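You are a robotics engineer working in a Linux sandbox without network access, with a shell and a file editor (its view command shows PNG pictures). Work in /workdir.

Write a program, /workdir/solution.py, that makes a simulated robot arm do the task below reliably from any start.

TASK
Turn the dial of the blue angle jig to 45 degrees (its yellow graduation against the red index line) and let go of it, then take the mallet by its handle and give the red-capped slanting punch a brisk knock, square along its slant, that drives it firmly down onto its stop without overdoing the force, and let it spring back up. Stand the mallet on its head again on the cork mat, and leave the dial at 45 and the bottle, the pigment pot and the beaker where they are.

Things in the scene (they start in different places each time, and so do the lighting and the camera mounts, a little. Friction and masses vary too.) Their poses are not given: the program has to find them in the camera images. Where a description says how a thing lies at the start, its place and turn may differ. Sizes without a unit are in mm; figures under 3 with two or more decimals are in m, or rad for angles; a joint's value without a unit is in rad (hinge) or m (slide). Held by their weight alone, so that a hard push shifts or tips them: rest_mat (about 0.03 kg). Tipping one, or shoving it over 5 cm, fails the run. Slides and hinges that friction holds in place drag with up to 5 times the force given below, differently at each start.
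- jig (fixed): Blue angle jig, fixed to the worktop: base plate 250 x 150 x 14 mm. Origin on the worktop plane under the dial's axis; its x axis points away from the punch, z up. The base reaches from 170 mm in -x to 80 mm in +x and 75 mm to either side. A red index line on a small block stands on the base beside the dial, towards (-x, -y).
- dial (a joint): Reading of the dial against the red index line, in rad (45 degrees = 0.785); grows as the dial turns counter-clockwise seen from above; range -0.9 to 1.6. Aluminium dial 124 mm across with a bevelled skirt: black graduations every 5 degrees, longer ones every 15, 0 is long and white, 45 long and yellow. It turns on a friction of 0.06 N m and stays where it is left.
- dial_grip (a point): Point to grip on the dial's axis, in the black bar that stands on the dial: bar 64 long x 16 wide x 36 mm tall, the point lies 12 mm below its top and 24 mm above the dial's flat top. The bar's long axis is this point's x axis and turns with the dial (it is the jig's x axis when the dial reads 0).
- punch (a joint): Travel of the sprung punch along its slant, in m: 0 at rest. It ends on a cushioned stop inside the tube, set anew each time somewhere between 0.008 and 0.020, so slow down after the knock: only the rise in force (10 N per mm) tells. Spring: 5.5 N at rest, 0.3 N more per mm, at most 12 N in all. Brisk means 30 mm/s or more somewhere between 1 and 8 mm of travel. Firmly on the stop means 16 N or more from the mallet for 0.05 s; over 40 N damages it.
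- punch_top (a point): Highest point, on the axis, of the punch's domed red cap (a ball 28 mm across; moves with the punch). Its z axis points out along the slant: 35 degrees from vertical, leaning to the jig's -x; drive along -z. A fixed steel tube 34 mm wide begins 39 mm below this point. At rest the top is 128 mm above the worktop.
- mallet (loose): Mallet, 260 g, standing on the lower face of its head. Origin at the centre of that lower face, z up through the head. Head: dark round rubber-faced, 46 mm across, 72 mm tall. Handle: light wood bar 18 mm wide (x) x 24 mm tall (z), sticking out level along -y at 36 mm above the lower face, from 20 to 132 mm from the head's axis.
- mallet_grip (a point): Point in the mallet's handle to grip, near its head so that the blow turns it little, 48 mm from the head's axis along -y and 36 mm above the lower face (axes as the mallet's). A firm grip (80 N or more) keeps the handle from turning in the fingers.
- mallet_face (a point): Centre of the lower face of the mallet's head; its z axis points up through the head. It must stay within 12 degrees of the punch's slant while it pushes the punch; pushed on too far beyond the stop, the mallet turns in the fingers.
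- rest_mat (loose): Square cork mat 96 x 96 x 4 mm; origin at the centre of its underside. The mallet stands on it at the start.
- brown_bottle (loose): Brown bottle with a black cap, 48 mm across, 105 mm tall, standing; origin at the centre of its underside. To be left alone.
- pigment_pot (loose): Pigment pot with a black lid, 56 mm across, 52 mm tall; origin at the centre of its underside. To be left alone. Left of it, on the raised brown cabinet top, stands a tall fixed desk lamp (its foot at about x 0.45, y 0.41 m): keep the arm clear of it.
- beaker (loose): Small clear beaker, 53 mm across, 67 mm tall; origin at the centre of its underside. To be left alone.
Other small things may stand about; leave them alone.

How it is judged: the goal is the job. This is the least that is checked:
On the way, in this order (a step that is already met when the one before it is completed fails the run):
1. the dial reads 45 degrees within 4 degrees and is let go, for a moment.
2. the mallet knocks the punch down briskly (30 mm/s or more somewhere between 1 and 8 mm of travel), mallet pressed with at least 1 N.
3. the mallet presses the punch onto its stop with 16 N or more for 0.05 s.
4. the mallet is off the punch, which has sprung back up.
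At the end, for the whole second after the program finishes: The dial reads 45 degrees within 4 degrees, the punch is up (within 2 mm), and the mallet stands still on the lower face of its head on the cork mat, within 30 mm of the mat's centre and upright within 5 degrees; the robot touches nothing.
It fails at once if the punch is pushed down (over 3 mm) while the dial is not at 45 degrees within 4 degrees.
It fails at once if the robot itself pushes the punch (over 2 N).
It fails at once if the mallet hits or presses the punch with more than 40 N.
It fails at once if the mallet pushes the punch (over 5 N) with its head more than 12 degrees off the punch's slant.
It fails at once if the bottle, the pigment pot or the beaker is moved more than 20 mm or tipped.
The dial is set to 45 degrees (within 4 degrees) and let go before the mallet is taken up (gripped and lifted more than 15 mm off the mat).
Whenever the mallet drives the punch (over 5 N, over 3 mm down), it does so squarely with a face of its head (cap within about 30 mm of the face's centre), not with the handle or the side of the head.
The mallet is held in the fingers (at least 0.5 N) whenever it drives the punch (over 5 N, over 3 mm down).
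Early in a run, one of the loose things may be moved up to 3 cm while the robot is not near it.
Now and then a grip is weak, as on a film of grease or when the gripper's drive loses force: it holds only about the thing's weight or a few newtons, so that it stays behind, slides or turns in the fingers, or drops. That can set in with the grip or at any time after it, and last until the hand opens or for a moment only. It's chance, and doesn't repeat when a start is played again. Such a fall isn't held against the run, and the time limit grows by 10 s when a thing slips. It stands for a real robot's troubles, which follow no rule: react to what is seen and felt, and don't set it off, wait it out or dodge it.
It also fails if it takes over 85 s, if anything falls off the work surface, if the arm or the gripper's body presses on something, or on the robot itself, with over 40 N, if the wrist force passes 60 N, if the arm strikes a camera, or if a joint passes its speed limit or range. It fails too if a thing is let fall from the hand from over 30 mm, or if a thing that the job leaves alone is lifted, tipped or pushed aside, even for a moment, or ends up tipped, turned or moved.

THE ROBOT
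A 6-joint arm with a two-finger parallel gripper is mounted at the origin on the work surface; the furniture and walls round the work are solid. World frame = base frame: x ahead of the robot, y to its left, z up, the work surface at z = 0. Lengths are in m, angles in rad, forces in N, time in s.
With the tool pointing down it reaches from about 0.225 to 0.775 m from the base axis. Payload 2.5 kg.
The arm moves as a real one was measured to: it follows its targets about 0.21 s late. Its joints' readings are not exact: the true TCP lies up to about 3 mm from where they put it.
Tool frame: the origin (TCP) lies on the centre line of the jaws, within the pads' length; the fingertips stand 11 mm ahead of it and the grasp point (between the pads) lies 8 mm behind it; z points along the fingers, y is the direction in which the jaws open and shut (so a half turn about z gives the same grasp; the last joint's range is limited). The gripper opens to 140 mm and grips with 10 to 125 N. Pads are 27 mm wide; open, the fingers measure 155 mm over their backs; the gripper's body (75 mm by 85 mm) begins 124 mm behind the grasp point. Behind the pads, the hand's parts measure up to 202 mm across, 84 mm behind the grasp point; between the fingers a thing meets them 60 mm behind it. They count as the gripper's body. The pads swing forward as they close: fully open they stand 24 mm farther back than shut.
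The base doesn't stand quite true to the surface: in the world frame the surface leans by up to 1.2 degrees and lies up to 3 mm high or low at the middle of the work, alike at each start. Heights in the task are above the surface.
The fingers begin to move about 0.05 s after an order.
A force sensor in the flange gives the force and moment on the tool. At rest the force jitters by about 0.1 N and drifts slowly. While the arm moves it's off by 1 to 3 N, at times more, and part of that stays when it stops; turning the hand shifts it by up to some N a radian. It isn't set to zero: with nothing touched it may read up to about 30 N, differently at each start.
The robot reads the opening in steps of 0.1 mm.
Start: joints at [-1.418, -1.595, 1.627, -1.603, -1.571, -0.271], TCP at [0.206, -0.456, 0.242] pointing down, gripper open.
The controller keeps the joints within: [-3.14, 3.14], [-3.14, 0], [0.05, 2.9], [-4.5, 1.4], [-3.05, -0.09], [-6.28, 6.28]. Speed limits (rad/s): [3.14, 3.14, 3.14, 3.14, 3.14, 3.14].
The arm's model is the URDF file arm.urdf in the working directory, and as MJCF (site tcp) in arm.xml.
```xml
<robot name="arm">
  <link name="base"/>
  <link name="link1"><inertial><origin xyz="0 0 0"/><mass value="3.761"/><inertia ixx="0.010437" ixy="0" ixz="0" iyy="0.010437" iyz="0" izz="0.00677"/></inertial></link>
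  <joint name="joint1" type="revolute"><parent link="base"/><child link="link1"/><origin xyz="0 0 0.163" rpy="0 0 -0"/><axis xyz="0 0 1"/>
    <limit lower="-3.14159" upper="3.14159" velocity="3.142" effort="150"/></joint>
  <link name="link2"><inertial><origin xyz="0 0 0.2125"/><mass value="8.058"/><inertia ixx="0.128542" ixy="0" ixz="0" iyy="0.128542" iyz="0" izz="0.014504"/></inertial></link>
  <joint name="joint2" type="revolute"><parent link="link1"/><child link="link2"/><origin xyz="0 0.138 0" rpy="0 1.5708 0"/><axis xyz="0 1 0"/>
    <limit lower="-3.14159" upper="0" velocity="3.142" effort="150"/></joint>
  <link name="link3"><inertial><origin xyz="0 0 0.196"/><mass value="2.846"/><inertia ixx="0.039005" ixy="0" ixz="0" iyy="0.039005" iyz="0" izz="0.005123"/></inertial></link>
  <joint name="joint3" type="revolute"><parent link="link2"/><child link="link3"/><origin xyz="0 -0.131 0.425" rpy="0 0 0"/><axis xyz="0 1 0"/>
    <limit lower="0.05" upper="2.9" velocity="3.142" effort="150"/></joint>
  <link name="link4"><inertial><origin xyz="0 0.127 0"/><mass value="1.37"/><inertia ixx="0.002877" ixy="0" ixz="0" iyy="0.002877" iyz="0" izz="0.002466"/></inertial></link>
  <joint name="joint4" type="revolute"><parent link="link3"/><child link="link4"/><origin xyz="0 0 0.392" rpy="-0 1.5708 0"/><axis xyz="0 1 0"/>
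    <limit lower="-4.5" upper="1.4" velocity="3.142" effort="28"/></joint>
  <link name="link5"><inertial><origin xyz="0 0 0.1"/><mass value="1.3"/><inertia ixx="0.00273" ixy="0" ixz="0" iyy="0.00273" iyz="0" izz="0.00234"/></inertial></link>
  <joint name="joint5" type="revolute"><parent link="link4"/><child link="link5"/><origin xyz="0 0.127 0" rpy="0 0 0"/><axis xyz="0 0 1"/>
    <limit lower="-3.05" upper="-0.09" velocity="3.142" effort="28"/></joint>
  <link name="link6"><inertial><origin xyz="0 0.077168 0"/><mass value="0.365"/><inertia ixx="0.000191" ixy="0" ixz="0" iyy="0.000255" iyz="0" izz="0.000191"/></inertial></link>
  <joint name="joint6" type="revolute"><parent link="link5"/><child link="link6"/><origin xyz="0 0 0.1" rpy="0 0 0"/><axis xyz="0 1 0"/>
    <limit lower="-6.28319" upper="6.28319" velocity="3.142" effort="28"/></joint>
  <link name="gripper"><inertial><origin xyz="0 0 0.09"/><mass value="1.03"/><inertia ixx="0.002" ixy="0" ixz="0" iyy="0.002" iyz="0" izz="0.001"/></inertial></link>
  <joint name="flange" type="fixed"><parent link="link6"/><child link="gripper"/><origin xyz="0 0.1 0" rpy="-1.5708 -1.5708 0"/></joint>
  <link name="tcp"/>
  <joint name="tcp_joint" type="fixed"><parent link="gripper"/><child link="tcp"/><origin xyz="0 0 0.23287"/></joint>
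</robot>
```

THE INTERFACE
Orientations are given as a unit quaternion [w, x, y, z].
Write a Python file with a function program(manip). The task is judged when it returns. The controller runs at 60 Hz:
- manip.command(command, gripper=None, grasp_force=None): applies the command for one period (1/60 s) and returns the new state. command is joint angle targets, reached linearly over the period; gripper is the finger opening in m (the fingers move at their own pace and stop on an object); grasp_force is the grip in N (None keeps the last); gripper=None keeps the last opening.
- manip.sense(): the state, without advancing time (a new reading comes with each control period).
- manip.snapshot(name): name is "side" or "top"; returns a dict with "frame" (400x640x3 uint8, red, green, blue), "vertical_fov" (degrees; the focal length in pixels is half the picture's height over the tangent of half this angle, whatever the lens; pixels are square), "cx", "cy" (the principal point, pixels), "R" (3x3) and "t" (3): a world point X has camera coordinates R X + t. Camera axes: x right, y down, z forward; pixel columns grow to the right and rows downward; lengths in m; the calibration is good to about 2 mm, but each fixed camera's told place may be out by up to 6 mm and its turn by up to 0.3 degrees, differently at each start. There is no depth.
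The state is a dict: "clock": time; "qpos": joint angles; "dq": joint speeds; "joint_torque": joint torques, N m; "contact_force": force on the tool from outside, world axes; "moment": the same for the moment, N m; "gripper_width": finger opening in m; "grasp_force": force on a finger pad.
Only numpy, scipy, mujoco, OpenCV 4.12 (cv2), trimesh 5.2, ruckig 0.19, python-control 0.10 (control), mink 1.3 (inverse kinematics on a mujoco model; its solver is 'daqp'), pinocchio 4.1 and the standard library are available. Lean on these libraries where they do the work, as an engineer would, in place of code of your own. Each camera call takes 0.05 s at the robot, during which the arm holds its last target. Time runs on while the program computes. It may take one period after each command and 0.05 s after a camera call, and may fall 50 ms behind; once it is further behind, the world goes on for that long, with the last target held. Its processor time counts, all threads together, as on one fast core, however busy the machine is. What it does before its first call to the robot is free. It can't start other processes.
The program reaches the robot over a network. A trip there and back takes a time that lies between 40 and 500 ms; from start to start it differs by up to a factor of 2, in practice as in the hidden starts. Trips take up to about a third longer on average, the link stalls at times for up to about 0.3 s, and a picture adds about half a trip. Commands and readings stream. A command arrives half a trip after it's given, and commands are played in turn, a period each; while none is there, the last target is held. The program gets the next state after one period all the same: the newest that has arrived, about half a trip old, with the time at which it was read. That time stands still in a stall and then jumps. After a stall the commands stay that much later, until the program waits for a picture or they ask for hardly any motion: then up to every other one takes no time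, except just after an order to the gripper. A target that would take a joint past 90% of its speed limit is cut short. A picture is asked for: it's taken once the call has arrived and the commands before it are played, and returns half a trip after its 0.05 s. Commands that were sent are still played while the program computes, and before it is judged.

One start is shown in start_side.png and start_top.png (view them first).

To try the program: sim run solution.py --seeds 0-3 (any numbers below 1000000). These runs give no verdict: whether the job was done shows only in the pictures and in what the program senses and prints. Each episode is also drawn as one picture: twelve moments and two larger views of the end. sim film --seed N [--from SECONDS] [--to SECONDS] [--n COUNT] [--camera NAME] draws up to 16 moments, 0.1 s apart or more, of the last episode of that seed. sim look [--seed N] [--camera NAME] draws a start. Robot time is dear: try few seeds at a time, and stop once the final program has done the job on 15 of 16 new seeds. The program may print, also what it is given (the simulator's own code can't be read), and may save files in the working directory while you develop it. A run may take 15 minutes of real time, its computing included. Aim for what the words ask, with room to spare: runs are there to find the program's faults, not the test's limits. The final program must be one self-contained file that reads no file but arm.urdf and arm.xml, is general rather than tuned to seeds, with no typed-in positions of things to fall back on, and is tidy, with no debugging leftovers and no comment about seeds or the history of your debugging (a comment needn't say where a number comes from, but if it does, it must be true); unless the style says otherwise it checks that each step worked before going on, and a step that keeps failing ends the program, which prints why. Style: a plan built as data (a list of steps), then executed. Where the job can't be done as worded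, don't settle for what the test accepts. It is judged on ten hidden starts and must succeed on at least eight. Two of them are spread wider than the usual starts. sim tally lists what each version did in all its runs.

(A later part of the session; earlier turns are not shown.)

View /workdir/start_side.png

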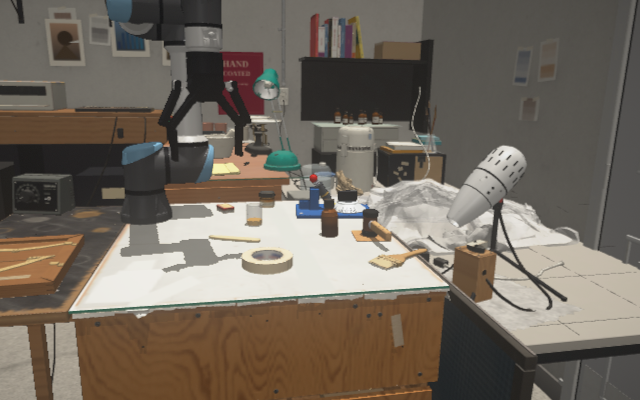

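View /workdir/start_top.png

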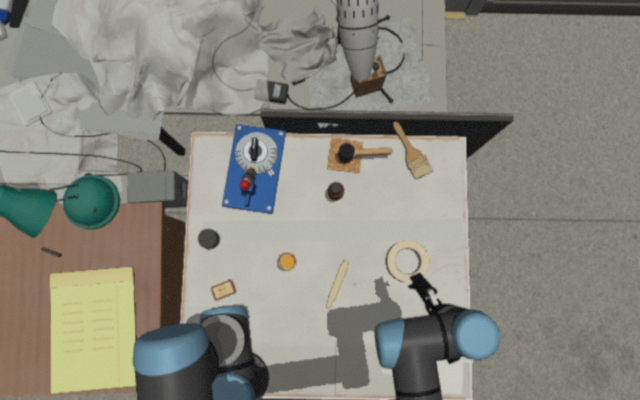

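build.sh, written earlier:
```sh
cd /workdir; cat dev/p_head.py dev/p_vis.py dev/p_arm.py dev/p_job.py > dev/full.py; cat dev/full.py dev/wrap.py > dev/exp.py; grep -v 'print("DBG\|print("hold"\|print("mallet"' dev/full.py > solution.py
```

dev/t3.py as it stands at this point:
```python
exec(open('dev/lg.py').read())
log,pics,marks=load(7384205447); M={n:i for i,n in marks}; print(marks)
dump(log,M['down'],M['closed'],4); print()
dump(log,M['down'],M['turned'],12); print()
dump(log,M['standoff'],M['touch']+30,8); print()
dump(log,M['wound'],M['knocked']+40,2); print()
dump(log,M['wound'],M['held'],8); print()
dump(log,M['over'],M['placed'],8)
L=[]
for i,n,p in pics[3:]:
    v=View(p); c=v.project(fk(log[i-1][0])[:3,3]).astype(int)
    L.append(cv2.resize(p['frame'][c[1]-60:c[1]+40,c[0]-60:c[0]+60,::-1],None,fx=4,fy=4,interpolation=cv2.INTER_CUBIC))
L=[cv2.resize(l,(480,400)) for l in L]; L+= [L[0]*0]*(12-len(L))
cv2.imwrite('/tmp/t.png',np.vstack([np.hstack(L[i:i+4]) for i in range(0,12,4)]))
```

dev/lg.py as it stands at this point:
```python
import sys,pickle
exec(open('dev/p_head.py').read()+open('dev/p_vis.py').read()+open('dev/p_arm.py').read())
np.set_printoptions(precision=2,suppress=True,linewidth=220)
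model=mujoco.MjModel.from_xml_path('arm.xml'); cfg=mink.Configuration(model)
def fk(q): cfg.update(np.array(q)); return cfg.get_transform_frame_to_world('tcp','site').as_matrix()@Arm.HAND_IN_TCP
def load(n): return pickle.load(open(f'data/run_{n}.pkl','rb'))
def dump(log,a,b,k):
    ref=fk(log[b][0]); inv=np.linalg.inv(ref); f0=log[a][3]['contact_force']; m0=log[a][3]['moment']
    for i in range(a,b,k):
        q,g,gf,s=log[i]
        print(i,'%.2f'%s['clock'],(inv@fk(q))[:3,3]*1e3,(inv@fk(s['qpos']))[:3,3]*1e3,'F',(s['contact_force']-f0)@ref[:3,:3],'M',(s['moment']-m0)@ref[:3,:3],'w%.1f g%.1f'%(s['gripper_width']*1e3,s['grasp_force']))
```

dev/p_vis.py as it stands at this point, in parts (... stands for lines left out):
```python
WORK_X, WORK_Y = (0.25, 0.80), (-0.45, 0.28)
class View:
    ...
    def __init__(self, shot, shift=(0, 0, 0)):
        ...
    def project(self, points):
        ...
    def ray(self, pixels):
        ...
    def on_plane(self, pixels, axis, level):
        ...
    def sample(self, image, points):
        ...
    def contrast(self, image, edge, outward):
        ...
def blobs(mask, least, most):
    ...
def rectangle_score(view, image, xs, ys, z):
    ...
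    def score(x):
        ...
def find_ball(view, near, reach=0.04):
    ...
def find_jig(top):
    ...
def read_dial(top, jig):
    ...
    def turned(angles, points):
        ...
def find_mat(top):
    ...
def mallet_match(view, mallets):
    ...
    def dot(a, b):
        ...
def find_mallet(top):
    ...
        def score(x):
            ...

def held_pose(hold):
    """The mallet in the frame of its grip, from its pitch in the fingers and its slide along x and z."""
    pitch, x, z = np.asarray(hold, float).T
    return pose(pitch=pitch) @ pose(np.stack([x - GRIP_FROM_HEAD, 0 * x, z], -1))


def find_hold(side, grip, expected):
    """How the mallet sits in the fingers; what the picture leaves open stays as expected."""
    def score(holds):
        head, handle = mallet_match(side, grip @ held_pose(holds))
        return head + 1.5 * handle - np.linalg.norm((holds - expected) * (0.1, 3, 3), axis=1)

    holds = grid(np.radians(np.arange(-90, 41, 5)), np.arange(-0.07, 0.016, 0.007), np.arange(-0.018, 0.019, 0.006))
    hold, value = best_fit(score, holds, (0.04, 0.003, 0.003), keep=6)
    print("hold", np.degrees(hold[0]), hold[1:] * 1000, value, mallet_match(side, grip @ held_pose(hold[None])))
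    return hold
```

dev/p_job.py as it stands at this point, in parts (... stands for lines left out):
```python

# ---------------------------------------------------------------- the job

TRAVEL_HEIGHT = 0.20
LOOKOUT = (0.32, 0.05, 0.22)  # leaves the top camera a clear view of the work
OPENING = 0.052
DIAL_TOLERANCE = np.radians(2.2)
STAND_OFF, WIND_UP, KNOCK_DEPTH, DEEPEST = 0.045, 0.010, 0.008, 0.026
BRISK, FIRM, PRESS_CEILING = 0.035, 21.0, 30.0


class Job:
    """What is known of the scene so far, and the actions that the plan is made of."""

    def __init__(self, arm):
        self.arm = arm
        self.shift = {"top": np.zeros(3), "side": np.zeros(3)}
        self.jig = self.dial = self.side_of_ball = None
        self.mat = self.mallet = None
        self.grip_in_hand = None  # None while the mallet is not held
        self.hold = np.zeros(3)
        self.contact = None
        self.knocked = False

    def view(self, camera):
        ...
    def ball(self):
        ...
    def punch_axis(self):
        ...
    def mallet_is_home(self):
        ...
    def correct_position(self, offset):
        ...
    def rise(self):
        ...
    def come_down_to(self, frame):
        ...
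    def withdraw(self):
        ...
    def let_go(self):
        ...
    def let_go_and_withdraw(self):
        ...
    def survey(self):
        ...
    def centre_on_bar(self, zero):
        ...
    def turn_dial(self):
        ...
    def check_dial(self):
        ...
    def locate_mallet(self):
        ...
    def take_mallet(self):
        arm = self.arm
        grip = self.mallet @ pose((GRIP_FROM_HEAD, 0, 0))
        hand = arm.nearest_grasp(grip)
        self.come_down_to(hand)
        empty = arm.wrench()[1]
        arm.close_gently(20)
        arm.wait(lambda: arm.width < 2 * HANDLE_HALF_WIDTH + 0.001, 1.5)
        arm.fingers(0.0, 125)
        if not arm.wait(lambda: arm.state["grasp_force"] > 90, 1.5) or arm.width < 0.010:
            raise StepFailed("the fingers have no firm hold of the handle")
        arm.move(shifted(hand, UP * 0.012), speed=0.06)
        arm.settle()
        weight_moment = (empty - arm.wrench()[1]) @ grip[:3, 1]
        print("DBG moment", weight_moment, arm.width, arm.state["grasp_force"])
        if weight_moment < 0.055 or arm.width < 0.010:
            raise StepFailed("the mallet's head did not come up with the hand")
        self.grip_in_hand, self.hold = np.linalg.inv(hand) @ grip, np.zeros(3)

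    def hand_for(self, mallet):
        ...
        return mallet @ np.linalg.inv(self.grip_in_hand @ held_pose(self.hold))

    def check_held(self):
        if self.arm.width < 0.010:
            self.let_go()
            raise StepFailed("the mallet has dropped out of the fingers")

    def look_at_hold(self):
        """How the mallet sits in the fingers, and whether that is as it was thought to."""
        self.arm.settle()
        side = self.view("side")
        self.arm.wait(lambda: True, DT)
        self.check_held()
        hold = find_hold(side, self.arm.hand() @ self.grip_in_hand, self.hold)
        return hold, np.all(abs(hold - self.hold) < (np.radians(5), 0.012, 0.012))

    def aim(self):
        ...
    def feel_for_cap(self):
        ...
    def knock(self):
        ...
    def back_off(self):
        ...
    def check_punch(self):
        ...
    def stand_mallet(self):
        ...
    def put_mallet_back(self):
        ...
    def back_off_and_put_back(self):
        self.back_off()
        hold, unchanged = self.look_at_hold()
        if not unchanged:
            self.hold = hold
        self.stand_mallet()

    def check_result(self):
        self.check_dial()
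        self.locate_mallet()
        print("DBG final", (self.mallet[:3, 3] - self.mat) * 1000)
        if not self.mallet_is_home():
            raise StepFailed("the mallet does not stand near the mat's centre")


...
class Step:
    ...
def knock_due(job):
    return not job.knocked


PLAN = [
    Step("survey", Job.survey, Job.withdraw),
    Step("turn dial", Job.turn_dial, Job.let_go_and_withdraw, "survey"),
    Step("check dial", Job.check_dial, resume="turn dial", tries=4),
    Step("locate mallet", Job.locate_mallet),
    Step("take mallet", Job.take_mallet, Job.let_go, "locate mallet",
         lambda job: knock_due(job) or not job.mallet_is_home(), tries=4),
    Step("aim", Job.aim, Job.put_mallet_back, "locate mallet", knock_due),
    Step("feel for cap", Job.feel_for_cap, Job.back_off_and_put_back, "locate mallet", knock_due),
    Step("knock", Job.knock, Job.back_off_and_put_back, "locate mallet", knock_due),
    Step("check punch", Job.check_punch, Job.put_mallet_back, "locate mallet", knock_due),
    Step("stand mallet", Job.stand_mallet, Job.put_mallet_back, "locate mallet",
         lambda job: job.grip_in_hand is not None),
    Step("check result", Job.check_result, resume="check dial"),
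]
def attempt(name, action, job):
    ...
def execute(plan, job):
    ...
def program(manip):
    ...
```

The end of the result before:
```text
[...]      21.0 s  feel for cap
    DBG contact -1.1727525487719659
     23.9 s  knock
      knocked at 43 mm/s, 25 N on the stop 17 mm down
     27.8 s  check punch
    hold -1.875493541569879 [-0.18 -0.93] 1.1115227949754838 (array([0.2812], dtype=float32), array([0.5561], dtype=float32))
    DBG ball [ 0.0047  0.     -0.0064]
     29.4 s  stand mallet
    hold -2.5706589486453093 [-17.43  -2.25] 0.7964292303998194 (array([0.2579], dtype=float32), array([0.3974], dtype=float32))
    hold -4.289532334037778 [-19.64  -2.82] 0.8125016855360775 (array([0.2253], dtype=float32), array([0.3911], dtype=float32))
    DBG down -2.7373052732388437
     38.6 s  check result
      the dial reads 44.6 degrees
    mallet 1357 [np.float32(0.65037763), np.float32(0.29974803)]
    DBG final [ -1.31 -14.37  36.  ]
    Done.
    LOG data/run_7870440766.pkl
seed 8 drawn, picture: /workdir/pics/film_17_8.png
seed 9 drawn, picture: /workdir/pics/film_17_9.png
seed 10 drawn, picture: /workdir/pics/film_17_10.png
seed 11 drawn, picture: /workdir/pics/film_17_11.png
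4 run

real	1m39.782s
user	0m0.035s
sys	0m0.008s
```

```bash
cd /workdir; cat > dev/t5.py <<'E'
exec(open('dev/lg.py').read())
L=[]
for r in sys.argv[1:]:
    log,pics,marks=load(r)
    side=[(i,p) for i,n,p in pics if n=='side' and i>10]
    for i,p in side:
        v=View(p); c=v.project(fk(log[i-1][0])[:3,3]).astype(int)
        im=p['frame'][c[1]-40:c[1]+40,c[0]-50:c[0]+50,::-1]
        im=cv2.resize(im,(400,320),interpolation=cv2.INTER_CUBIC); cv2.putText(im,'%.1f'%log[i][3]['clock'],(5,20),0,.6,(0,255,255),2); L.append(im)
while len(L)%5: L.append(L[0]*0)
cv2.imwrite('/tmp/t.png',np.vstack([np.hstack(L[i:i+5]) for i in range(0,len(L),5)]))
E
python dev/t5.py 7870689596 7871317796 7866261239 7870440766
cat > dev/t6.py <<'E'
exec(open('dev/lg.py').read())
log,pics,marks=load(sys.argv[1]); t0,t1=map(float,sys.argv[2:4]); k=int(sys.argv[4])
I=[i for i,l in enumerate(log) if t0<=l[3]['clock']<=t1]
dump(log,I[0],I[-1],k)
E
python dev/t6.py 7870689596 26.5 27.7 1 | cut -c1-110
```

View /tmp/t.png

```text
1498 26.51 [-0.    0.   18.06] [-0.36  0.06 13.48] F [0. 0. 0.] M [0. 0. 0.] w13.5 g124.3
1499 26.52 [-0.    0.   18.06] [-0.35  0.07 13.72] F [-0.37 -0.21  0.29] M [-0.    0.01 -0.  ] w13.5 g124.3
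1500 26.53 [-0.    0.   18.06] [-0.32  0.05 14.21] F [-0.83 -0.26  0.66] M [-0.    0.    0.01] w13.5 g124.3
1501 26.55 [-0.    0.   18.06] [-0.31  0.04 14.64] F [-1.25 -0.58  0.64] M [ 0.01 -0.    0.01] w13.5 g124.3
1502 26.57 [-0.    0.   18.06] [-0.3   0.04 15.05] F [-1.13 -0.03  0.44] M [-0.    0.01  0.  ] w13.5 g124.3
1503 26.58 [-0.    0.   18.06] [-0.29  0.03 15.41] F [-1.31 -0.39  0.02] M [-0.   -0.01  0.  ] w13.5 g124.3
1504 26.60 [-0.    0.   18.06] [-0.28  0.04 15.74] F [-1.54 -0.7  -0.43] M [ 0.   -0.01  0.  ] w13.5 g124.3
1505 26.62 [-0.    0.   18.06] [-0.28  0.02 16.02] F [-1.05 -0.45 -0.04] M [ 0.   -0.01 -0.  ] w13.5 g124.3
1506 26.63 [-0.    0.   18.06] [-0.27  0.03 16.28] F [-0.86 -1.07 -0.08] M [0. 0. 0.] w13.5 g124.3
1507 26.65 [-0.    0.   18.06] [-0.24  0.02 16.52] F [-0.85 -0.54  0.12] M [ 0.   -0.01 -0.01] w13.5 g124.3
1508 26.67 [-0.    0.   18.06] [-0.25  0.02 16.71] F [-0.92 -0.16  0.44] M [ 0. -0.  0.] w13.5 g124.3
1509 26.68 [-0.    0.   18.06] [-0.26  0.03 16.87] F [-0.78 -0.53  0.41] M [-0.    0.01  0.  ] w13.5 g124.3
1510 26.70 [-0.    0.   18.06] [-0.26  0.03 17.01] F [-1.17 -0.43  0.53] M [0.   0.01 0.  ] w13.5 g124.3
1511 26.72 [-0.    0.   18.06] [-0.29  0.04 17.11] F [-0.98 -0.24  0.46] M [ 0.01  0.   -0.  ] w13.5 g124.3
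1512 26.73 [-0.    0.   18.06] [-0.26  0.05 17.25] F [-1.14 -0.6   0.58] M [ 0.01 -0.   -0.01] w13.5 g124.3
1513 26.76 [-0.    0.   18.06] [-0.3   0.03 17.37] F [-1.14 -0.38  0.37] M [-0.   -0.01  0.  ] w13.5 g124.3
1514 26.77 [-0.    0.   18.06] [-0.29  0.02 17.44] F [-1.28 -0.44  0.53] M [-0.02  0.02  0.  ] w13.5 g124.3
1515 26.79 [-0.    0.   18.06] [-0.28  0.03 17.52] F [-1.36 -0.3   0.32] M [-0.01  0.01 -0.  ] w13.5 g124.3
1516 26.80 [-0.    0.   18.06] [-0.3   0.05 17.53] F [-1.37 -0.18  0.36] M [-0.01  0.01  0.01] w13.5 g124.3
1517 26.82 [-0.    0.   18.06] [-0.32  0.05 17.57] F [-1.23 -0.15  0.19] M [-0.01  0.    0.  ] w13.5 g124.3
1518 26.83 [-0.    0.   18.06] [-0.3   0.05 17.63] F [-1.02 -0.24  0.06] M [-0.01  0.   -0.01] w13.5 g124.3
1519 26.86 [-0.    0.   18.06] [-0.31  0.06 17.67] F [-1.07 -0.15 -0.01] M [ 0.    0.   -0.01] w13.5 g124.3
1520 26.88 [-0.    0.   18.06] [-0.31  0.06 17.71] F [-1.23 -0.29  0.34] M [-0.01  0.   -0.  ] w13.5 g124.3
1521 26.89 [-0.    0.   18.06] [-0.28  0.05 17.74] F [-1.12 -0.35  0.33] M [-0.01 -0.01  0.01] w13.5 g124.3
1522 26.90 [-0.    0.   18.06] [-0.29  0.04 17.75] F [-1.31 -0.19  0.43] M [ 0.   -0.   -0.01] w13.5 g124.3
1523 26.92 [-0.    0.   18.06] [-0.31  0.06 17.76] F [-1.38  0.    0.48] M [ 0.01 -0.   -0.  ] w13.5 g124.3
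1524 26.93 [-0.    0.   18.06] [-0.33  0.07 17.77] F [-1.44 -0.32  0.42] M [-0.    0.01 -0.  ] w13.5 g124.3
1525 26.96 [-0.    0.   18.06] [-0.31  0.07 17.8 ] F [-1.22 -0.39  0.43] M [0.   0.01 0.  ] w13.5 g124.3
1526 26.98 [-0.    0.   18.06] [-0.33  0.05 17.8 ] F [-1.21 -0.55  0.26] M [0.01 0.   0.  ] w13.5 g124.3
1527 26.99 [-0.   -0.   18.04] [-0.33  0.06 17.81] F [-1.38 -0.67  0.38] M [ 0.01 -0.01  0.  ] w13.5 g124.3
1528 27.01 [-0.    0.   17.95] [-0.32  0.05 17.84] F [-1.22 -0.58  0.48] M [-0.01  0.   -0.01] w13.5 g124.3
1529 27.02 [-0.    0.   17.68] [-0.34  0.07 17.83] F [-1.47 -0.38  0.35] M [-0.   -0.    0.01] w13.5 g124.3
1530 27.04 [-0.    0.   17.17] [-0.32  0.06 17.84] F [-1.27 -0.59  0.33] M [ 0.  0. -0.] w13.5 g124.3
1531 27.06 [-0.    0.   16.33] [-0.32  0.07 17.85] F [-1.49 -0.48  0.45] M [ 0.01 -0.01 -0.  ] w13.5 g124.3
1532 27.07 [-0.    0.   15.21] [-0.32  0.07 17.85] F [-1.19 -0.68  0.63] M [0.01 0.   0.  ] w13.5 g124.3
1533 27.09 [-0.    0.   13.88] [-0.34  0.07 17.84] F [-1.29 -0.63  0.28] M [-0.   -0.   -0.01] w13.5 g124.3
1534 27.11 [-0.    0.   12.42] [-0.34  0.04 17.85] F [-1.   -0.7   0.53] M [ 0.  0. -0.] w13.5 g124.3
1535 27.12 [-0.    0.   10.92] [-0.29  0.04 17.87] F [-1.19 -0.46  0.29] M [0.   0.01 0.01] w13.5 g124.3
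1536 27.14 [-0.    0.    9.42] [-0.34  0.07 17.86] F [-1.26 -0.81  0.17] M [-0.    0.01 -0.  ] w13.5 g124.3
1537 27.16 [-0.    0.    7.92] [-0.33  0.05 17.86] F [-1.09 -0.4   0.33] M [ 0.01 -0.   -0.01] w13.5 g124.3
1538 27.18 [-0.    0.    6.42] [-0.31  0.05 17.88] F [-1.12 -0.52  0.34] M [0. 0. 0.] w13.5 g124.3
1539 27.19 [-0.    0.    4.94] [-0.35  0.07 17.86] F [-1.3  -0.66  0.34] M [-0.01  0.01 -0.01] w13.5 g124.3
1540 27.21 [-0.    0.    3.53] [-0.36  0.08 17.85] F [-1.1  -0.64  0.34] M [-0.01  0.01  0.  ] w13.5 g124.3
1541 27.23 [-0.   0.   2.3] [-0.32  0.07 17.87] F [-1.13 -0.58  0.3 ] M [-0.01  0.   -0.01] w13.5 g124.3
1542 27.23 [-0.    0.    1.31] [-0.33  0.06 17.87] F [-1.11 -0.34  0.44] M [ 0.01  0.01 -0.01] w13.5 g124.3
1543 27.25 [-0.    0.    0.65] [-0.31  0.09 17.87] F [-1.29 -0.49  0.56] M [-0.    0.01 -0.01] w13.5 g124.3
1544 27.27 [-0.    0.    0.27] [-0.33  0.08 17.84] F [-0.99 -0.39  0.59] M [-0.    0.02  0.01] w13.5 g124.3
1545 27.29 [-0.   0.   0.1] [-0.29  0.1  17.76] F [-1.35 -0.12  0.6 ] M [-0.    0.01  0.01] w13.5 g124.3
1546 27.31 [ 0.   -0.    0.06] [-0.33  0.08 17.57] F [-1.28 -0.22  0.38] M [-0.01  0.01 -0.  ] w13.5 g124.3
1547 27.32 [ 0.   -0.    0.06] [-0.32  0.03 17.37] F [-0.89 -0.01  0.63] M [-0.01  0.03 -0.02] w13.5 g124.3
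1548 27.33 [ 0.   -0.    0.06] [-0.28  0.03 17.24] F [-0.97 -0.23  0.56] M [ 0.    0.   -0.01] w13.5 g124.3
1549 27.35 [ 0.   -0.    0.06] [-0.23  0.03 16.91] F [-0.68 -0.39  0.9 ] M [0.   0.01 0.  ] w13.5 g124.3
1550 27.37 [ 0.   -0.    0.06] [-0.19  0.   16.46] F [-0.64 -0.56  1.2 ] M [ 0.01  0.   -0.  ] w13.5 g124.3
1551 27.38 [ 0.   -0.    0.06] [-0.18  0.03 16.18] F [-0.85 -1.02  0.56] M [-0.01  0.01  0.  ] w13.5 g124.3
1552 27.39 [ 0.   -0.    0.06] [-0.16 -0.02 15.58] F [-0.73 -0.68  0.84] M [0.01 0.01 0.  ] w13.5 g124.3
1553 27.41 [ 0.   -0.    0.06] [-0.15 -0.03 14.86] F [-0.29 -0.94  1.05] M [0.01 0.01 0.  ] w13.5 g124.3
1554 27.43 [ 0.   -0.    0.06] [-0.14 -0.04 13.62] F [-1.25  0.27  1.03] M [ 0.01 -0.   -0.01] w13.5 g124.3
1555 27.45 [ 0.   -0.    0.06] [-0.16 -0.02 12.68] F [-1.37 -0.07  0.97] M [0.   0.01 0.01] w13.5 g124.3
1556 27.48 [ 0.   -0.    0.06] [-0.17 -0.04 11.17] F [-0.55  0.01  1.53] M [ 0.    0.01 -0.  ] w13.5 g124.3
1557 27.49 [ 0.   -0.    0.06] [-0.18 -0.06 10.15] F [-0.2   0.04  1.02] M [ 0.01  0.   -0.01] w13.5 g124.3
1558 27.51 [ 0.   -0.    0.06] [-0.22 -0.03  9.1 ] F [-0.54 -0.08  0.67] M [0.01 0.01 0.  ] w13.5 g124.3
1559 27.52 [ 0.   -0.    0.06] [-0.2  -0.04  8.62] F [-0.41 -0.74  0.6 ] M [0.   0.01 0.01] w13.5 g124.3
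1560 27.52 [ 0.   -0.    0.06] [-0.22 -0.04  8.13] F [-0.81 -1.09  0.83] M [ 0.    0.02 -0.01] w13.5 g124.3
1561 27.54 [ 0.   -0.    0.06] [-0.21 -0.06  7.22] F [0.48 0.03 6.2 ] M [ 0.15  0.03 -0.04] w13.5 g124.7
1562 27.56 [ 0.   -0.    0.06] [-0.16 -0.04  6.39] F [-0.59  0.23  5.59] M [ 0.19  0.24 -0.03] w13.5 g124.7
1563 27.58 [ 0.   -0.    0.06] [-0.14 -0.06  5.26] F [-1.34 -0.4   6.19] M [ 0.17  0.24 -0.02] w13.5 g124.7
1564 27.60 [ 0.   -0.    0.06] [-0.11 -0.04  4.62] F [-1.02 -0.6   6.1 ] M [ 0.16  0.24 -0.02] w13.5 g124.8
1565 27.62 [ 0.   -0.    0.06] [-0.13 -0.05  3.74] F [-0.71 -0.24  6.48] M [ 0.17  0.26 -0.02] w13.5 g124.8
1566 27.64 [ 0.   -0.    0.06] [-0.13 -0.05  3.26] F [-0.96 -0.15  6.8 ] M [ 0.16  0.28 -0.03] w13.5 g124.8
1567 27.66 [ 0.   -0.    0.06] [-0.11 -0.06  2.83] F [-1.03 -0.02  7.25] M [ 0.15  0.3  -0.02] w13.5 g124.8
1568 27.67 [ 0.   -0.    0.06] [-0.14 -0.06  2.64] F [-1.01  0.3   7.5 ] M [ 0.17  0.31 -0.02] w13.5 g124.8
1569 27.68 [ 0.   -0.    0.06] [-0.1  -0.04  2.3 ] F [-0.73  0.11  7.37] M [ 0.17  0.33 -0.03] w13.5 g124.8
```

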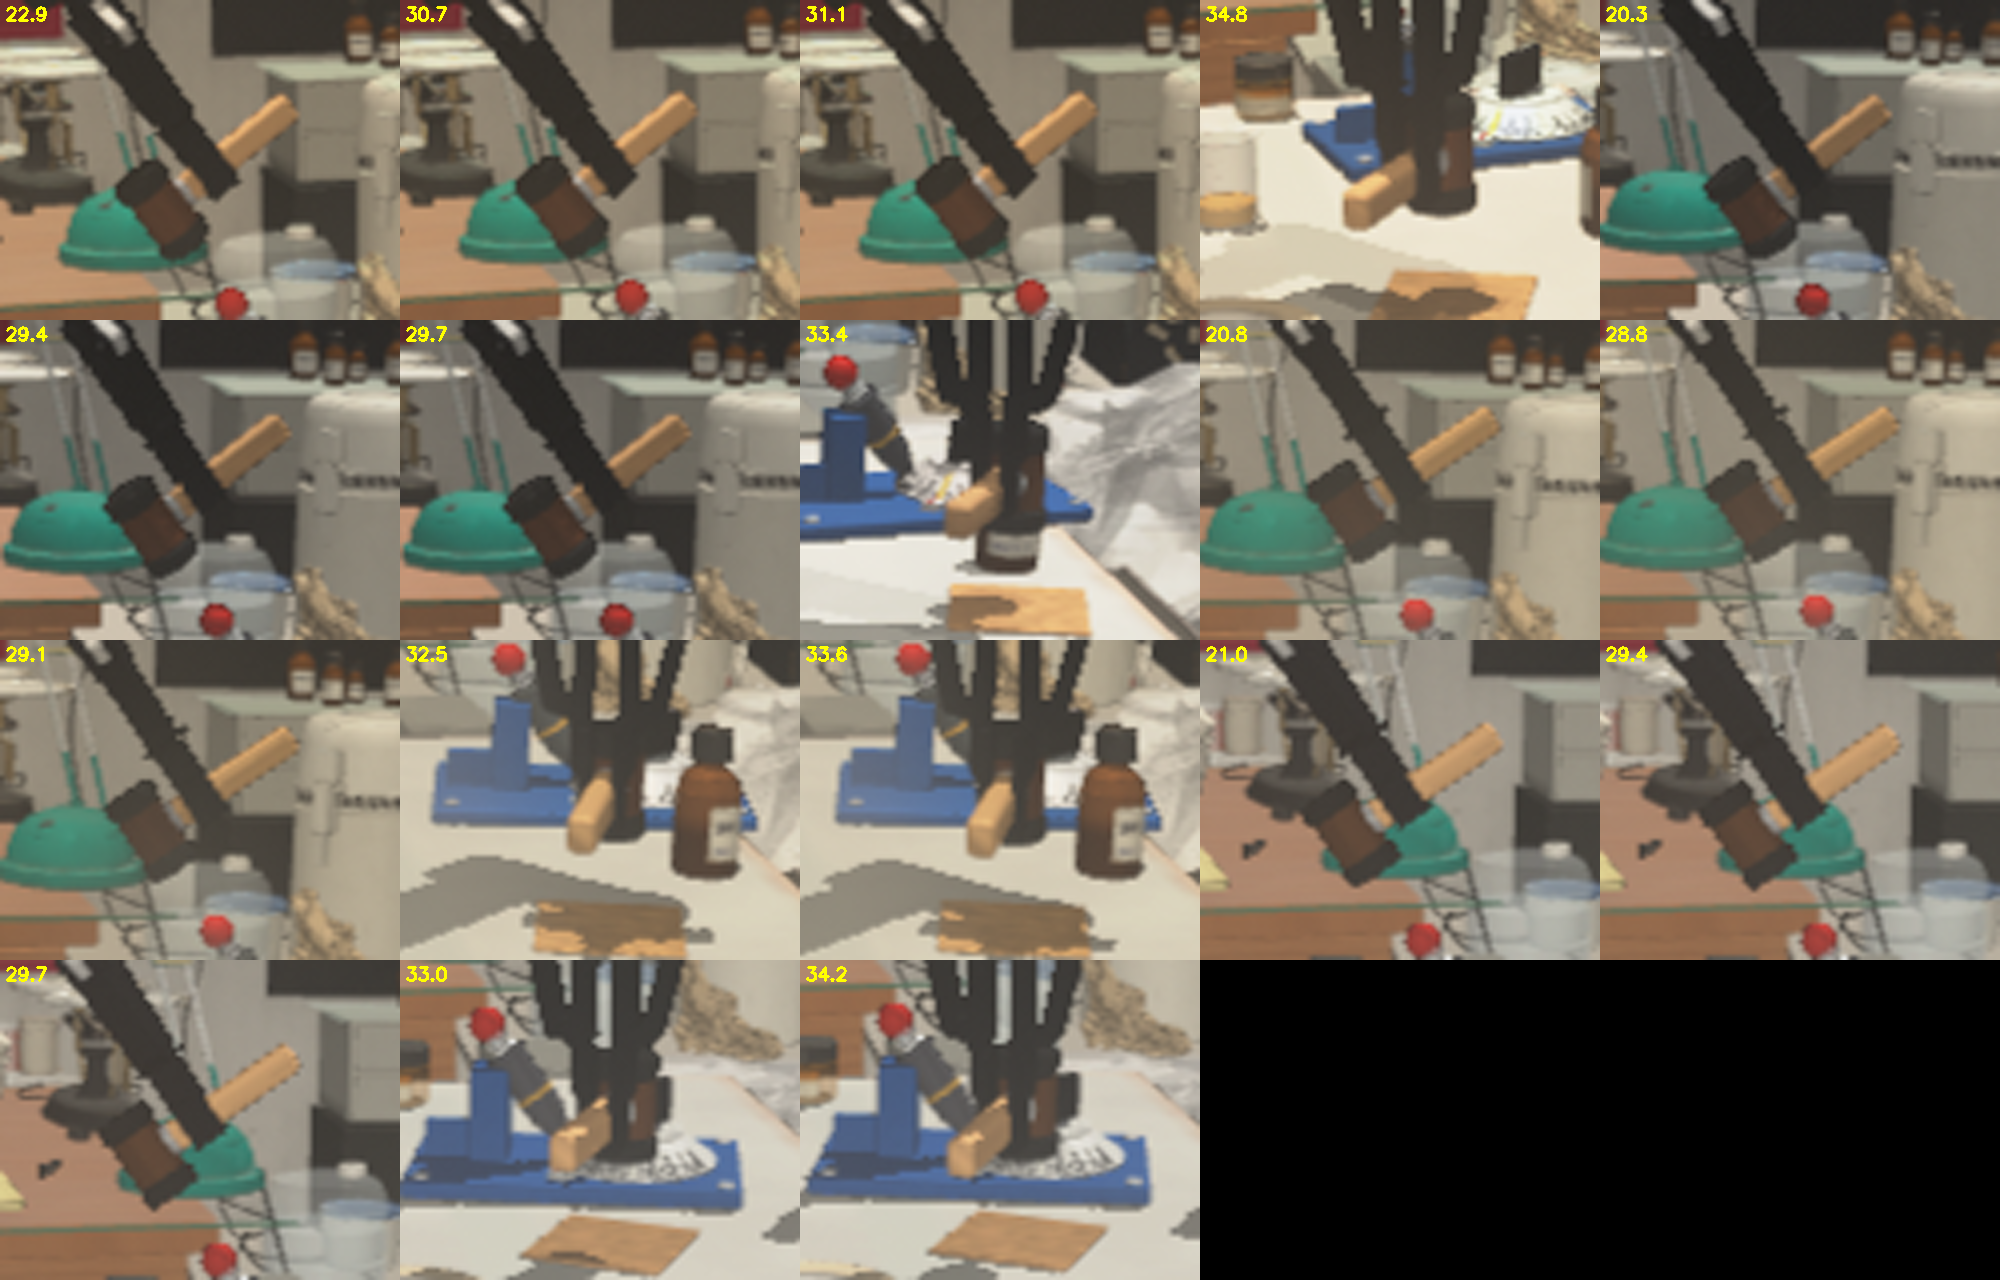

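```bash
cd /workdir; python - <<'E'
s=open('dev/p_vis.py').read()
s=s[:s.index('def find_hold')]+'''def find_hold(side, grip, expected):
    """How the mallet sits in the fingers, and how nearly as well (0 to 1) the expected hold fits."""
    def score(holds):
        head, handle = mallet_match(side, grip @ held_pose(holds))
        return head + 1.5 * handle - np.linalg.norm((holds - expected) * (0.05, 2, 2), axis=1)

    slides = np.linspace(-0.008, 0.008, 9)
    near = expected + grid(np.radians([-3, -1, 1, 3]), slides, slides)
    far = grid(np.radians(np.arange(-90, 41, 5)), np.arange(-0.07, 0.016, 0.007), np.arange(-0.024, 0.019, 0.006))
    hold, value = best_fit(score, np.vstack([near, far]), (0.04, 0.003, 0.003), keep=6)
    print("hold", np.degrees(hold[0]), hold[1:] * 1000, value, score(near).max() / value)
    return hold, score(near).max() / value

'''
open('dev/p_vis.py','w').write(s)
s=open('dev/p_job.py').read()
s=s.replace("TRAVEL_HEIGHT = 0.20","TRAVEL_HEIGHT = 0.22").replace("= 0.045, 0.010, 0.008, 0.026","= 0.060, 0.018, 0.009, 0.027")
s=s.replace("BRISK, FIRM, PRESS_CEILING = 0.035, 21.0, 30.0","BRISK, FIRM, PRESS_CEILING = 0.038, 21.0, 30.0\nMOST_LEAN = np.radians(55)")
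s=s.replace("self.jig = self.dial = self.side_of_ball = None","self.jig = self.dial = None").replace("        self.contact = None\n","        self.contact = None  # the hand's pose with the mallet's face just on the cap\n        self.stroke = None\n")
s=s.replace("weight_moment < 0.055","weight_moment < 0.05")
a=s.index('    def look_at_hold'); b=s.index('    def check_result')
s=s[:a]+'''    def look_from_side(self):
        self.arm.settle()
        side = self.view("side")
        self.check_held()
        return side

    def hold_in(self, side):
        return find_hold(side, self.arm.hand() @ self.grip_in_hand, self.hold)

    def measure_hold(self, side):
        """From a view of the mallet's profile: the hold as seen, which is adopted if the mallet has slipped."""
        hold, _ = self.hold_in(side)
        if np.any(abs(hold - self.hold) > (np.radians(5), 0.012, 0.012)):
            print(f"  the mallet sits {np.degrees(hold[0]):.0f} degrees off level in the fingers")
            self.hold = hold
        return hold

    def aim(self):
        """Bring the face square above the cap, handle up the slope so that the side camera sees its profile."""
        on_cap = self.jig @ pose(BALL_CENTRE + (BALL_RADIUS + HEAD_HALF) * PUNCH_AXIS, pitch=-SLANT)
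        self.rise()
        self.arm.move(shifted(self.hand_for(on_cap), STAND_OFF * self.punch_axis))
        _, x, z = self.measure_hold(self.look_from_side())
        if self.hold.any() or self.arm.state["grasp_force"] < 80:
            raise StepFailed("the mallet has slipped in the fingers")
        self.contact = self.hand_for(on_cap @ pose((-x, 0, -z)))

    def feel_for_cap(self):
        """A light touch finds the cap, so that the knock's depth is known to a millimetre."""
        self.arm.move(shifted(self.contact, 0.006 * self.punch_axis), speed=0.15)
        seen = self.contact
        self.contact = self.arm.feel_for(-self.punch_axis, reach=0.013, firmness=3.0)
        print("DBG contact", (self.contact - seen)[:3, 3] @ self.punch_axis * 1000)

    def knock(self):
        """Start the stroke: briskly down to where the stop can first be, slowly from there on."""
        arm, axis = self.arm, self.punch_axis
        arm.move(shifted(self.contact, WIND_UP * axis), speed=0.12)
        arm.settle()
        zero, cap = arm.wrench()[0], arm.hand()[:3, 3] - WIND_UP * axis
        arm.move(shifted(self.contact, -KNOCK_DEPTH * axis), speed=0.15, acceleration=2.0)
        self.stroke = arm.creep(-axis, cap, zero, PRESS_CEILING)
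        speed = 0.0
        for travel, _ in self.stroke:
            if travel > 0.007:
                break
            if travel > 0.0015:
                speed = max(speed, arm.forward_speed())
        print(f"  knocked at {speed * 1000:.0f} mm/s")
        if speed < BRISK:
            raise StepFailed("the knock was not seen to be brisk")

    def drive_home(self):
        """Carry the same stroke on until the force tells of the stop."""
        firm_since = None
        for travel, push in self.stroke:
            if push < 3.0 or travel > DEEPEST:
                raise StepFailed("the mallet gives way in the fingers")
            now = self.arm.state["clock"]
            firm_since = (firm_since or now) if push > FIRM else None
            if firm_since and now - firm_since > 0.2:
                print(f"  {push:.0f} N on the stop, {travel * 1000:.0f} mm down")
                return
        raise StepFailed("the force did not rise as it does on the stop")

    def back_off(self):
        rest = STAND_OFF - (self.arm.goal - self.contact)[:3, 3] @ self.punch_axis
        self.arm.move(shifted(self.arm.goal, rest * self.punch_axis), speed=0.2)

    def check_punch(self):
        self.back_off()
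        self.knocked = True
        side = self.look_from_side()
        self.measure_hold(side)
        pixel = find_ball(side, self.ball)
        if pixel is not None and (self.ball - side.on_plane(pixel, 1, self.ball[1])) @ self.punch_axis > 0.003:
            self.knocked = False
            raise StepFailed("the punch has not sprung back")

    def standing_pose(self):
        """The hand's pose that stands the mallet near the mat's centre, leaning to make up for any slip."""
        aside = (self.mallet[:3, 3] - self.mat) * (1, 1, 0)
        tilt = max(-self.hold[0] - MOST_LEAN, 0)
        height = HEAD_HALF * np.cos(tilt) + HEAD_RADIUS * np.sin(tilt)
        spot = self.mat + unit(aside) * min(np.linalg.norm(aside), 0.008) + UP * height
        return self.hand_for(pose(spot, yaw_of(self.mallet), -tilt))

    def show_profile(self):
        """Hold the mallet above the mat with its handle across the side camera's line of sight."""
        self.rise()
        heading = 0.0 if self.mallet[0, 0] > 0 else np.pi
        self.arm.move(pose(self.mat + UP * TRAVEL_HEIGHT, heading) @ np.linalg.inv(self.grip_in_hand))

    def stand_mallet(self):
        arm = self.arm
        self.check_held()
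        for looks_left in (2, 1, 0):
            self.rise()
            self.come_down_to(shifted(self.standing_pose(), UP * 0.06))
            _, likeness = self.hold_in(self.look_from_side())
            if likeness > 0.75 or not looks_left:
                break
            self.show_profile()
            self.measure_hold(self.look_from_side())
        margin = 0.014 if self.hold.any() else 0.007
        arm.move(shifted(self.standing_pose(), UP * margin), speed=0.15)
        down = arm.feel_for(-UP, reach=margin + 0.018, firmness=4.0)
        print("DBG down", (down - self.standing_pose())[2, 3] * 1000)
        arm.move(down, speed=0.03)
        self.let_go()

    def put_mallet_back(self):
        if self.grip_in_hand is not None:
            self.stand_mallet()

    def back_off_and_put_back(self):
        self.back_off()
        self.measure_hold(self.look_from_side())
        self.stand_mallet()

'''+s[b:]
s=s.replace('''    Step("knock", Job.knock, Job.back_off_and_put_back, "locate mallet", knock_due),
''','''    Step("knock", Job.knock, Job.back_off, "aim", knock_due),
    Step("drive home", Job.drive_home, Job.back_off_and_put_back, "locate mallet", knock_due),
''')
open('dev/p_job.py','w').write(s)
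E
sh dev/build.sh; time sim run dev/exp.py --seeds 2-7
```

```text
seed 2: ran (82.56 s, 0.2 s of it while the program computed)
  peaks (forces smoothed over 0.04 s; joint_speed as a share of its limit): {'wrist_N': 22.74, 'joint_speed': 0.41}
  printed:
      0.0 s  survey
      0.0 s  turn dial
    DBG offset [-1.7572  1.5026] {'top': array([-0.0037,  0.    ,  0.    ]), 'side': array([ 0.0037, -0.    , -0.0027])} -14.41239625666045
      9.2 s  check dial
      the dial reads 44.6 degrees
     11.5 s  locate mallet
    mallet 394 [np.float32(0.6071727), np.float32(0.25465158)]
     11.5 s  take mallet
    DBG moment 0.09751693873939449 0.013365 125.33304897369817
     19.3 s  aim
    hold 0.0084057194302489 [1.93 0.93] 1.4406979971220448 0.9409779208598599
     22.8 s  feel for cap
    DBG contact -1.4963868330038053
     26.5 s  knock
      knocked at 47 mm/s
     28.6 s  drive home
      failed: the mallet gives way in the fingers
     36.0 s  recover
    hold 10.870895848598852 [3.68 0.93] 1.2243287948235058 0.4376440775538781
      the mallet sits 11 degrees off level in the fingers
    hold 13.160428182636632 [-0.89 -0.39] 0.6817027212586204 0.9684140077043913
    DBG down 1.468432977450175
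     46.9 s  locate mallet
    mallet 337 [np.float32(0.61027485), np.float32(0.2588513)]
     49.3 s  take mallet
    DBG moment 0.10131086399371055 0.013365 124.27886968394432
     55.7 s  aim
    hold -0.14591559026164647 [2.39 0.75] 1.3570490985516634 0.9549922934966915
     59.3 s  feel for cap
    DBG contact -0.734520133475811
     62.7 s  knock
      knocked at 57 mm/s
     64.8 s  drive home
      24 N on the stop, 21 mm down
     68.3 s  check punch
    hold -0.42704220486917677 [1.61 0.93] 1.2930548015585654 0.9734934637981895
     69.8 s  stand mallet
    hold 1.2811266146075302 [-1.14  0.36] 0.7396296461049781 0.9867181333545133
    DBG down 0.5430865021653075
     77.7 s  check result
      the dial reads 44.6 degrees
    mallet 387 [np.float32(0.6151864), np.float32(0.2518852)]
    DBG final [-0.9   5.57 36.  ]
    Done.
    LOG data/run_8145679901.pkl
seed 3: ran (44.16 s, 0.14 s of it while the program computed)
  peaks (forces smoothed over 0.04 s; joint_speed as a share of its limit): {'wrist_N': 26.44, 'joint_speed': 0.49}
  printed:
      0.0 s  survey
      0.0 s  turn dial
    DBG offset [-1.6474  7.5175] {'top': array([0.0012, 0.    , 0.    ]), 'side': array([-0.0012,  0.    ,  0.0072])} 6.950796517906075
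      9.9 s  check dial
      the dial reads 44.4 degrees
     12.1 s  locate mallet
    mallet 759 [np.float32(0.5984887), np.float32(0.25958145)]
     12.1 s  take mallet
    DBG moment 0.08388723907623319 0.01323 124.64084430437651
     19.2 s  aim
    hold 0.12910415140114867 [ 0.57 -0.39] 0.9626544481900324 0.9510716030244826
     22.5 s  feel for cap
    DBG contact -1.4013382425917311
     26.1 s  knock
      knocked at 58 mm/s
     28.1 s  drive home
      24 N on the stop, 17 mm down
     30.5 s  check punch
    hold -0.5813635145610722 [ 0.68 -0.57] 1.0432404506316215 0.966997535201032
     31.9 s  stand mallet
    hold -0.42704220486917677 [1.86 3.14] 1.0437685243805999 0.9942988785295425
    DBG down 0.6637073984971792
     39.4 s  check result
      the dial reads 44.4 degrees
    mallet 760 [np.float32(0.5979191), np.float32(0.26162705)]
    DBG final [ 2.86 -5.83 36.  ]
    Done.
    LOG data/run_8072460306.pkl
seed 4: ran (41.56 s, 0.13 s of it while the program computed)
  peaks (forces smoothed over 0.04 s; joint_speed as a share of its limit): {'wrist_N': 22.15, 'joint_speed': 0.42}
  printed:
      0.0 s  survey
      0.0 s  turn dial
    DBG offset [3.5427 2.627 ] {'top': array([0.0013, 0.    , 0.    ]), 'side': array([-0.0013,  0.    ,  0.0028])} -6.365257396243974
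      9.4 s  check dial
      the dial reads 44.1 degrees
     11.6 s  locate mallet
    mallet 872 [np.float32(0.63900286), np.float32(0.278197)]
     11.6 s  take mallet
    DBG moment 0.10078121066673836 0.013095 124.8694057756802
     18.1 s  aim
    hold 0.42704220486917677 [3.61 1.25] 0.919765056544513 0.9754309401983309
     20.7 s  feel for cap
    DBG contact 0.15579792770491938
     24.0 s  knock
      knocked at 58 mm/s
     26.1 s  drive home
      24 N on the stop, 16 mm down
     28.4 s  check punch
    hold -0.7249802583372049 [4.25 0.57] 0.9937494891330688 0.9840595516140151
     29.7 s  stand mallet
    hold 2.575256641616337 [ 5.57 -1.11] 0.9543504592301171 0.9668568295158767
    DBG down 0.6067878942700028
     36.8 s  check result
      the dial reads 44.1 degrees
    mallet 895 [np.float32(0.62966555), np.float32(0.27535844)]
    DBG final [-1.05  1.55 36.  ]
    Done.
    LOG data/run_8070355725.pkl
seed 5: ran (45.09 s, 0.14 s of it while the program computed)
  peaks (forces smoothed over 0.04 s; joint_speed as a share of its limit): {'wrist_N': 22.4, 'joint_speed': 0.42}
  printed:
      0.0 s  survey
      0.0 s  turn dial
    DBG offset [2.2032 4.2852] {'top': array([-0.0021,  0.    ,  0.    ]), 'side': array([ 0.0021, -0.    , -0.0028])} -0.3320560574622391
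      9.4 s  check dial
      the dial reads 43.8 degrees
     11.6 s  locate mallet
    mallet 915 [np.float32(0.51432735), np.float32(0.31587914)]
     11.6 s  take mallet
    DBG moment 0.1029252293988039 0.0135 123.8813668146031
     18.8 s  aim
    hold -0.4209353319244416 [2.93 2.5 ] 0.9604149195427212 0.9776206479611051
     22.1 s  feel for cap
    DBG contact -0.23738643233960652
     25.4 s  knock
      knocked at 57 mm/s
     27.4 s  drive home
      24 N on the stop, 20 mm down
     30.9 s  check punch
    hold -1.1543213096918954 [2.93 2.18] 1.0893987659119366 0.9813497909961466
     32.3 s  stand mallet
    hold 2.291831180523293 [4.5  0.75] 0.8299015682880815 0.9932509661972997
    DBG down 0.7667176988623361
     40.0 s  check result
      the dial reads 43.8 degrees
    mallet 945 [np.float32(0.5334497), np.float32(0.31277323)]
    DBG final [-4.19  7.69 36.  ]
    Done.
    LOG data/run_8074652960.pkl
seed 6: ran (39.16 s, 0.08 s of it while the program computed)
  peaks (forces smoothed over 0.04 s; joint_speed as a share of its limit): {'wrist_N': 22.75, 'joint_speed': 0.46}
  printed:
      0.0 s  survey
      0.0 s  turn dial
    DBG offset [-2.1375  4.487 ] {'top': array([0.0012, 0.    , 0.    ]), 'side': array([-0.0012, -0.    , -0.0006])} 2.1208643198707384
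      8.4 s  check dial
      the dial reads 44.2 degrees
     10.6 s  locate mallet
    mallet 862 [np.float32(0.44016632), np.float32(0.21833915)]
     10.6 s  take mallet
    DBG moment 0.11818189037345507 0.013365 124.65193453186657
     16.9 s  aim
    hold -0.5645520757005743 [2.39 0.32] 1.3244946113072635 0.9829526171677464
     19.8 s  feel for cap
    DBG contact -1.2841300703360987
     22.9 s  knock
      knocked at 54 mm/s
     24.7 s  drive home
      24 N on the stop, 16 mm down
     26.7 s  check punch
    hold -0.5645520757005744 [1.82 0.36] 1.3116920817036335 0.9935582448036676
     28.0 s  stand mallet
    hold -1.1375098708313975 [-12.14  -1.14] 1.1699595633467093 0.9032728724217175
    DBG down 0.6165537461903305
     34.4 s  check result
      the dial reads 44.3 degrees
    mallet 817 [np.float32(0.44381294), np.float32(0.22426309)]
    DBG final [ 0.88 -5.85 36.  ]
    Done.
    LOG data/run_8135738505.pkl
seed 7: ran (41.13 s, 0.12 s of it while the program computed)
  peaks (forces smoothed over 0.04 s; joint_speed as a share of its limit): {'wrist_N': 23.11, 'joint_speed': 0.42}
  printed:
      0.0 s  survey
      0.0 s  turn dial
    DBG offset [1.2638 1.9743] {'top': array([-0.004,  0.   ,  0.   ]), 'side': array([ 0.004 , -0.    ,  0.0016])} -24.173119470535532
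      9.3 s  check dial
      the dial reads 44.3 degrees
     11.6 s  locate mallet
    mallet 811 [np.float32(0.58534724), np.float32(0.29472187)]
     11.6 s  take mallet
    DBG moment 0.10480507639157192 0.013365 124.171621366404
     18.4 s  aim
    hold -0.7188733853924697 [2.89 1.25] 0.9359080009411471 0.9486450674892728
     21.7 s  feel for cap
    DBG contact -0.7446751433538873
     24.6 s  knock
      knocked at 49 mm/s
     26.5 s  drive home
      24 N on the stop, 16 mm down
     28.4 s  check punch
    hold 0.0084057194302489 [2.5  1.14] 0.9111427047161789 0.9581434934828202
     29.6 s  stand mallet
    hold 2.8624901291686027 [0.14 0.57] 0.8657431452820497 0.9783672567997201
    DBG down 0.7282218273574128
     36.6 s  check result
      the dial reads 44.2 degrees
    mallet 882 [np.float32(0.5866521), np.float32(0.29494053)]
    DBG final [ 3.38 -0.49 36.  ]
    Done.
    LOG data/run_8141921697.pkl
seed 2 drawn, picture: /workdir/pics/film_23_2.png
seed 3 drawn, picture: /workdir/pics/film_23_3.png
seed 4 drawn, picture: /workdir/pics/film_23_4.png
seed 5 drawn, picture: /workdir/pics/film_23_5.png
seed 6 drawn, picture: /workdir/pics/film_23_6.png
seed 7 drawn, picture: /workdir/pics/film_23_7.png
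6 run

real	3m1.936s
user	0m0.040s
sys	0m0.031s
```

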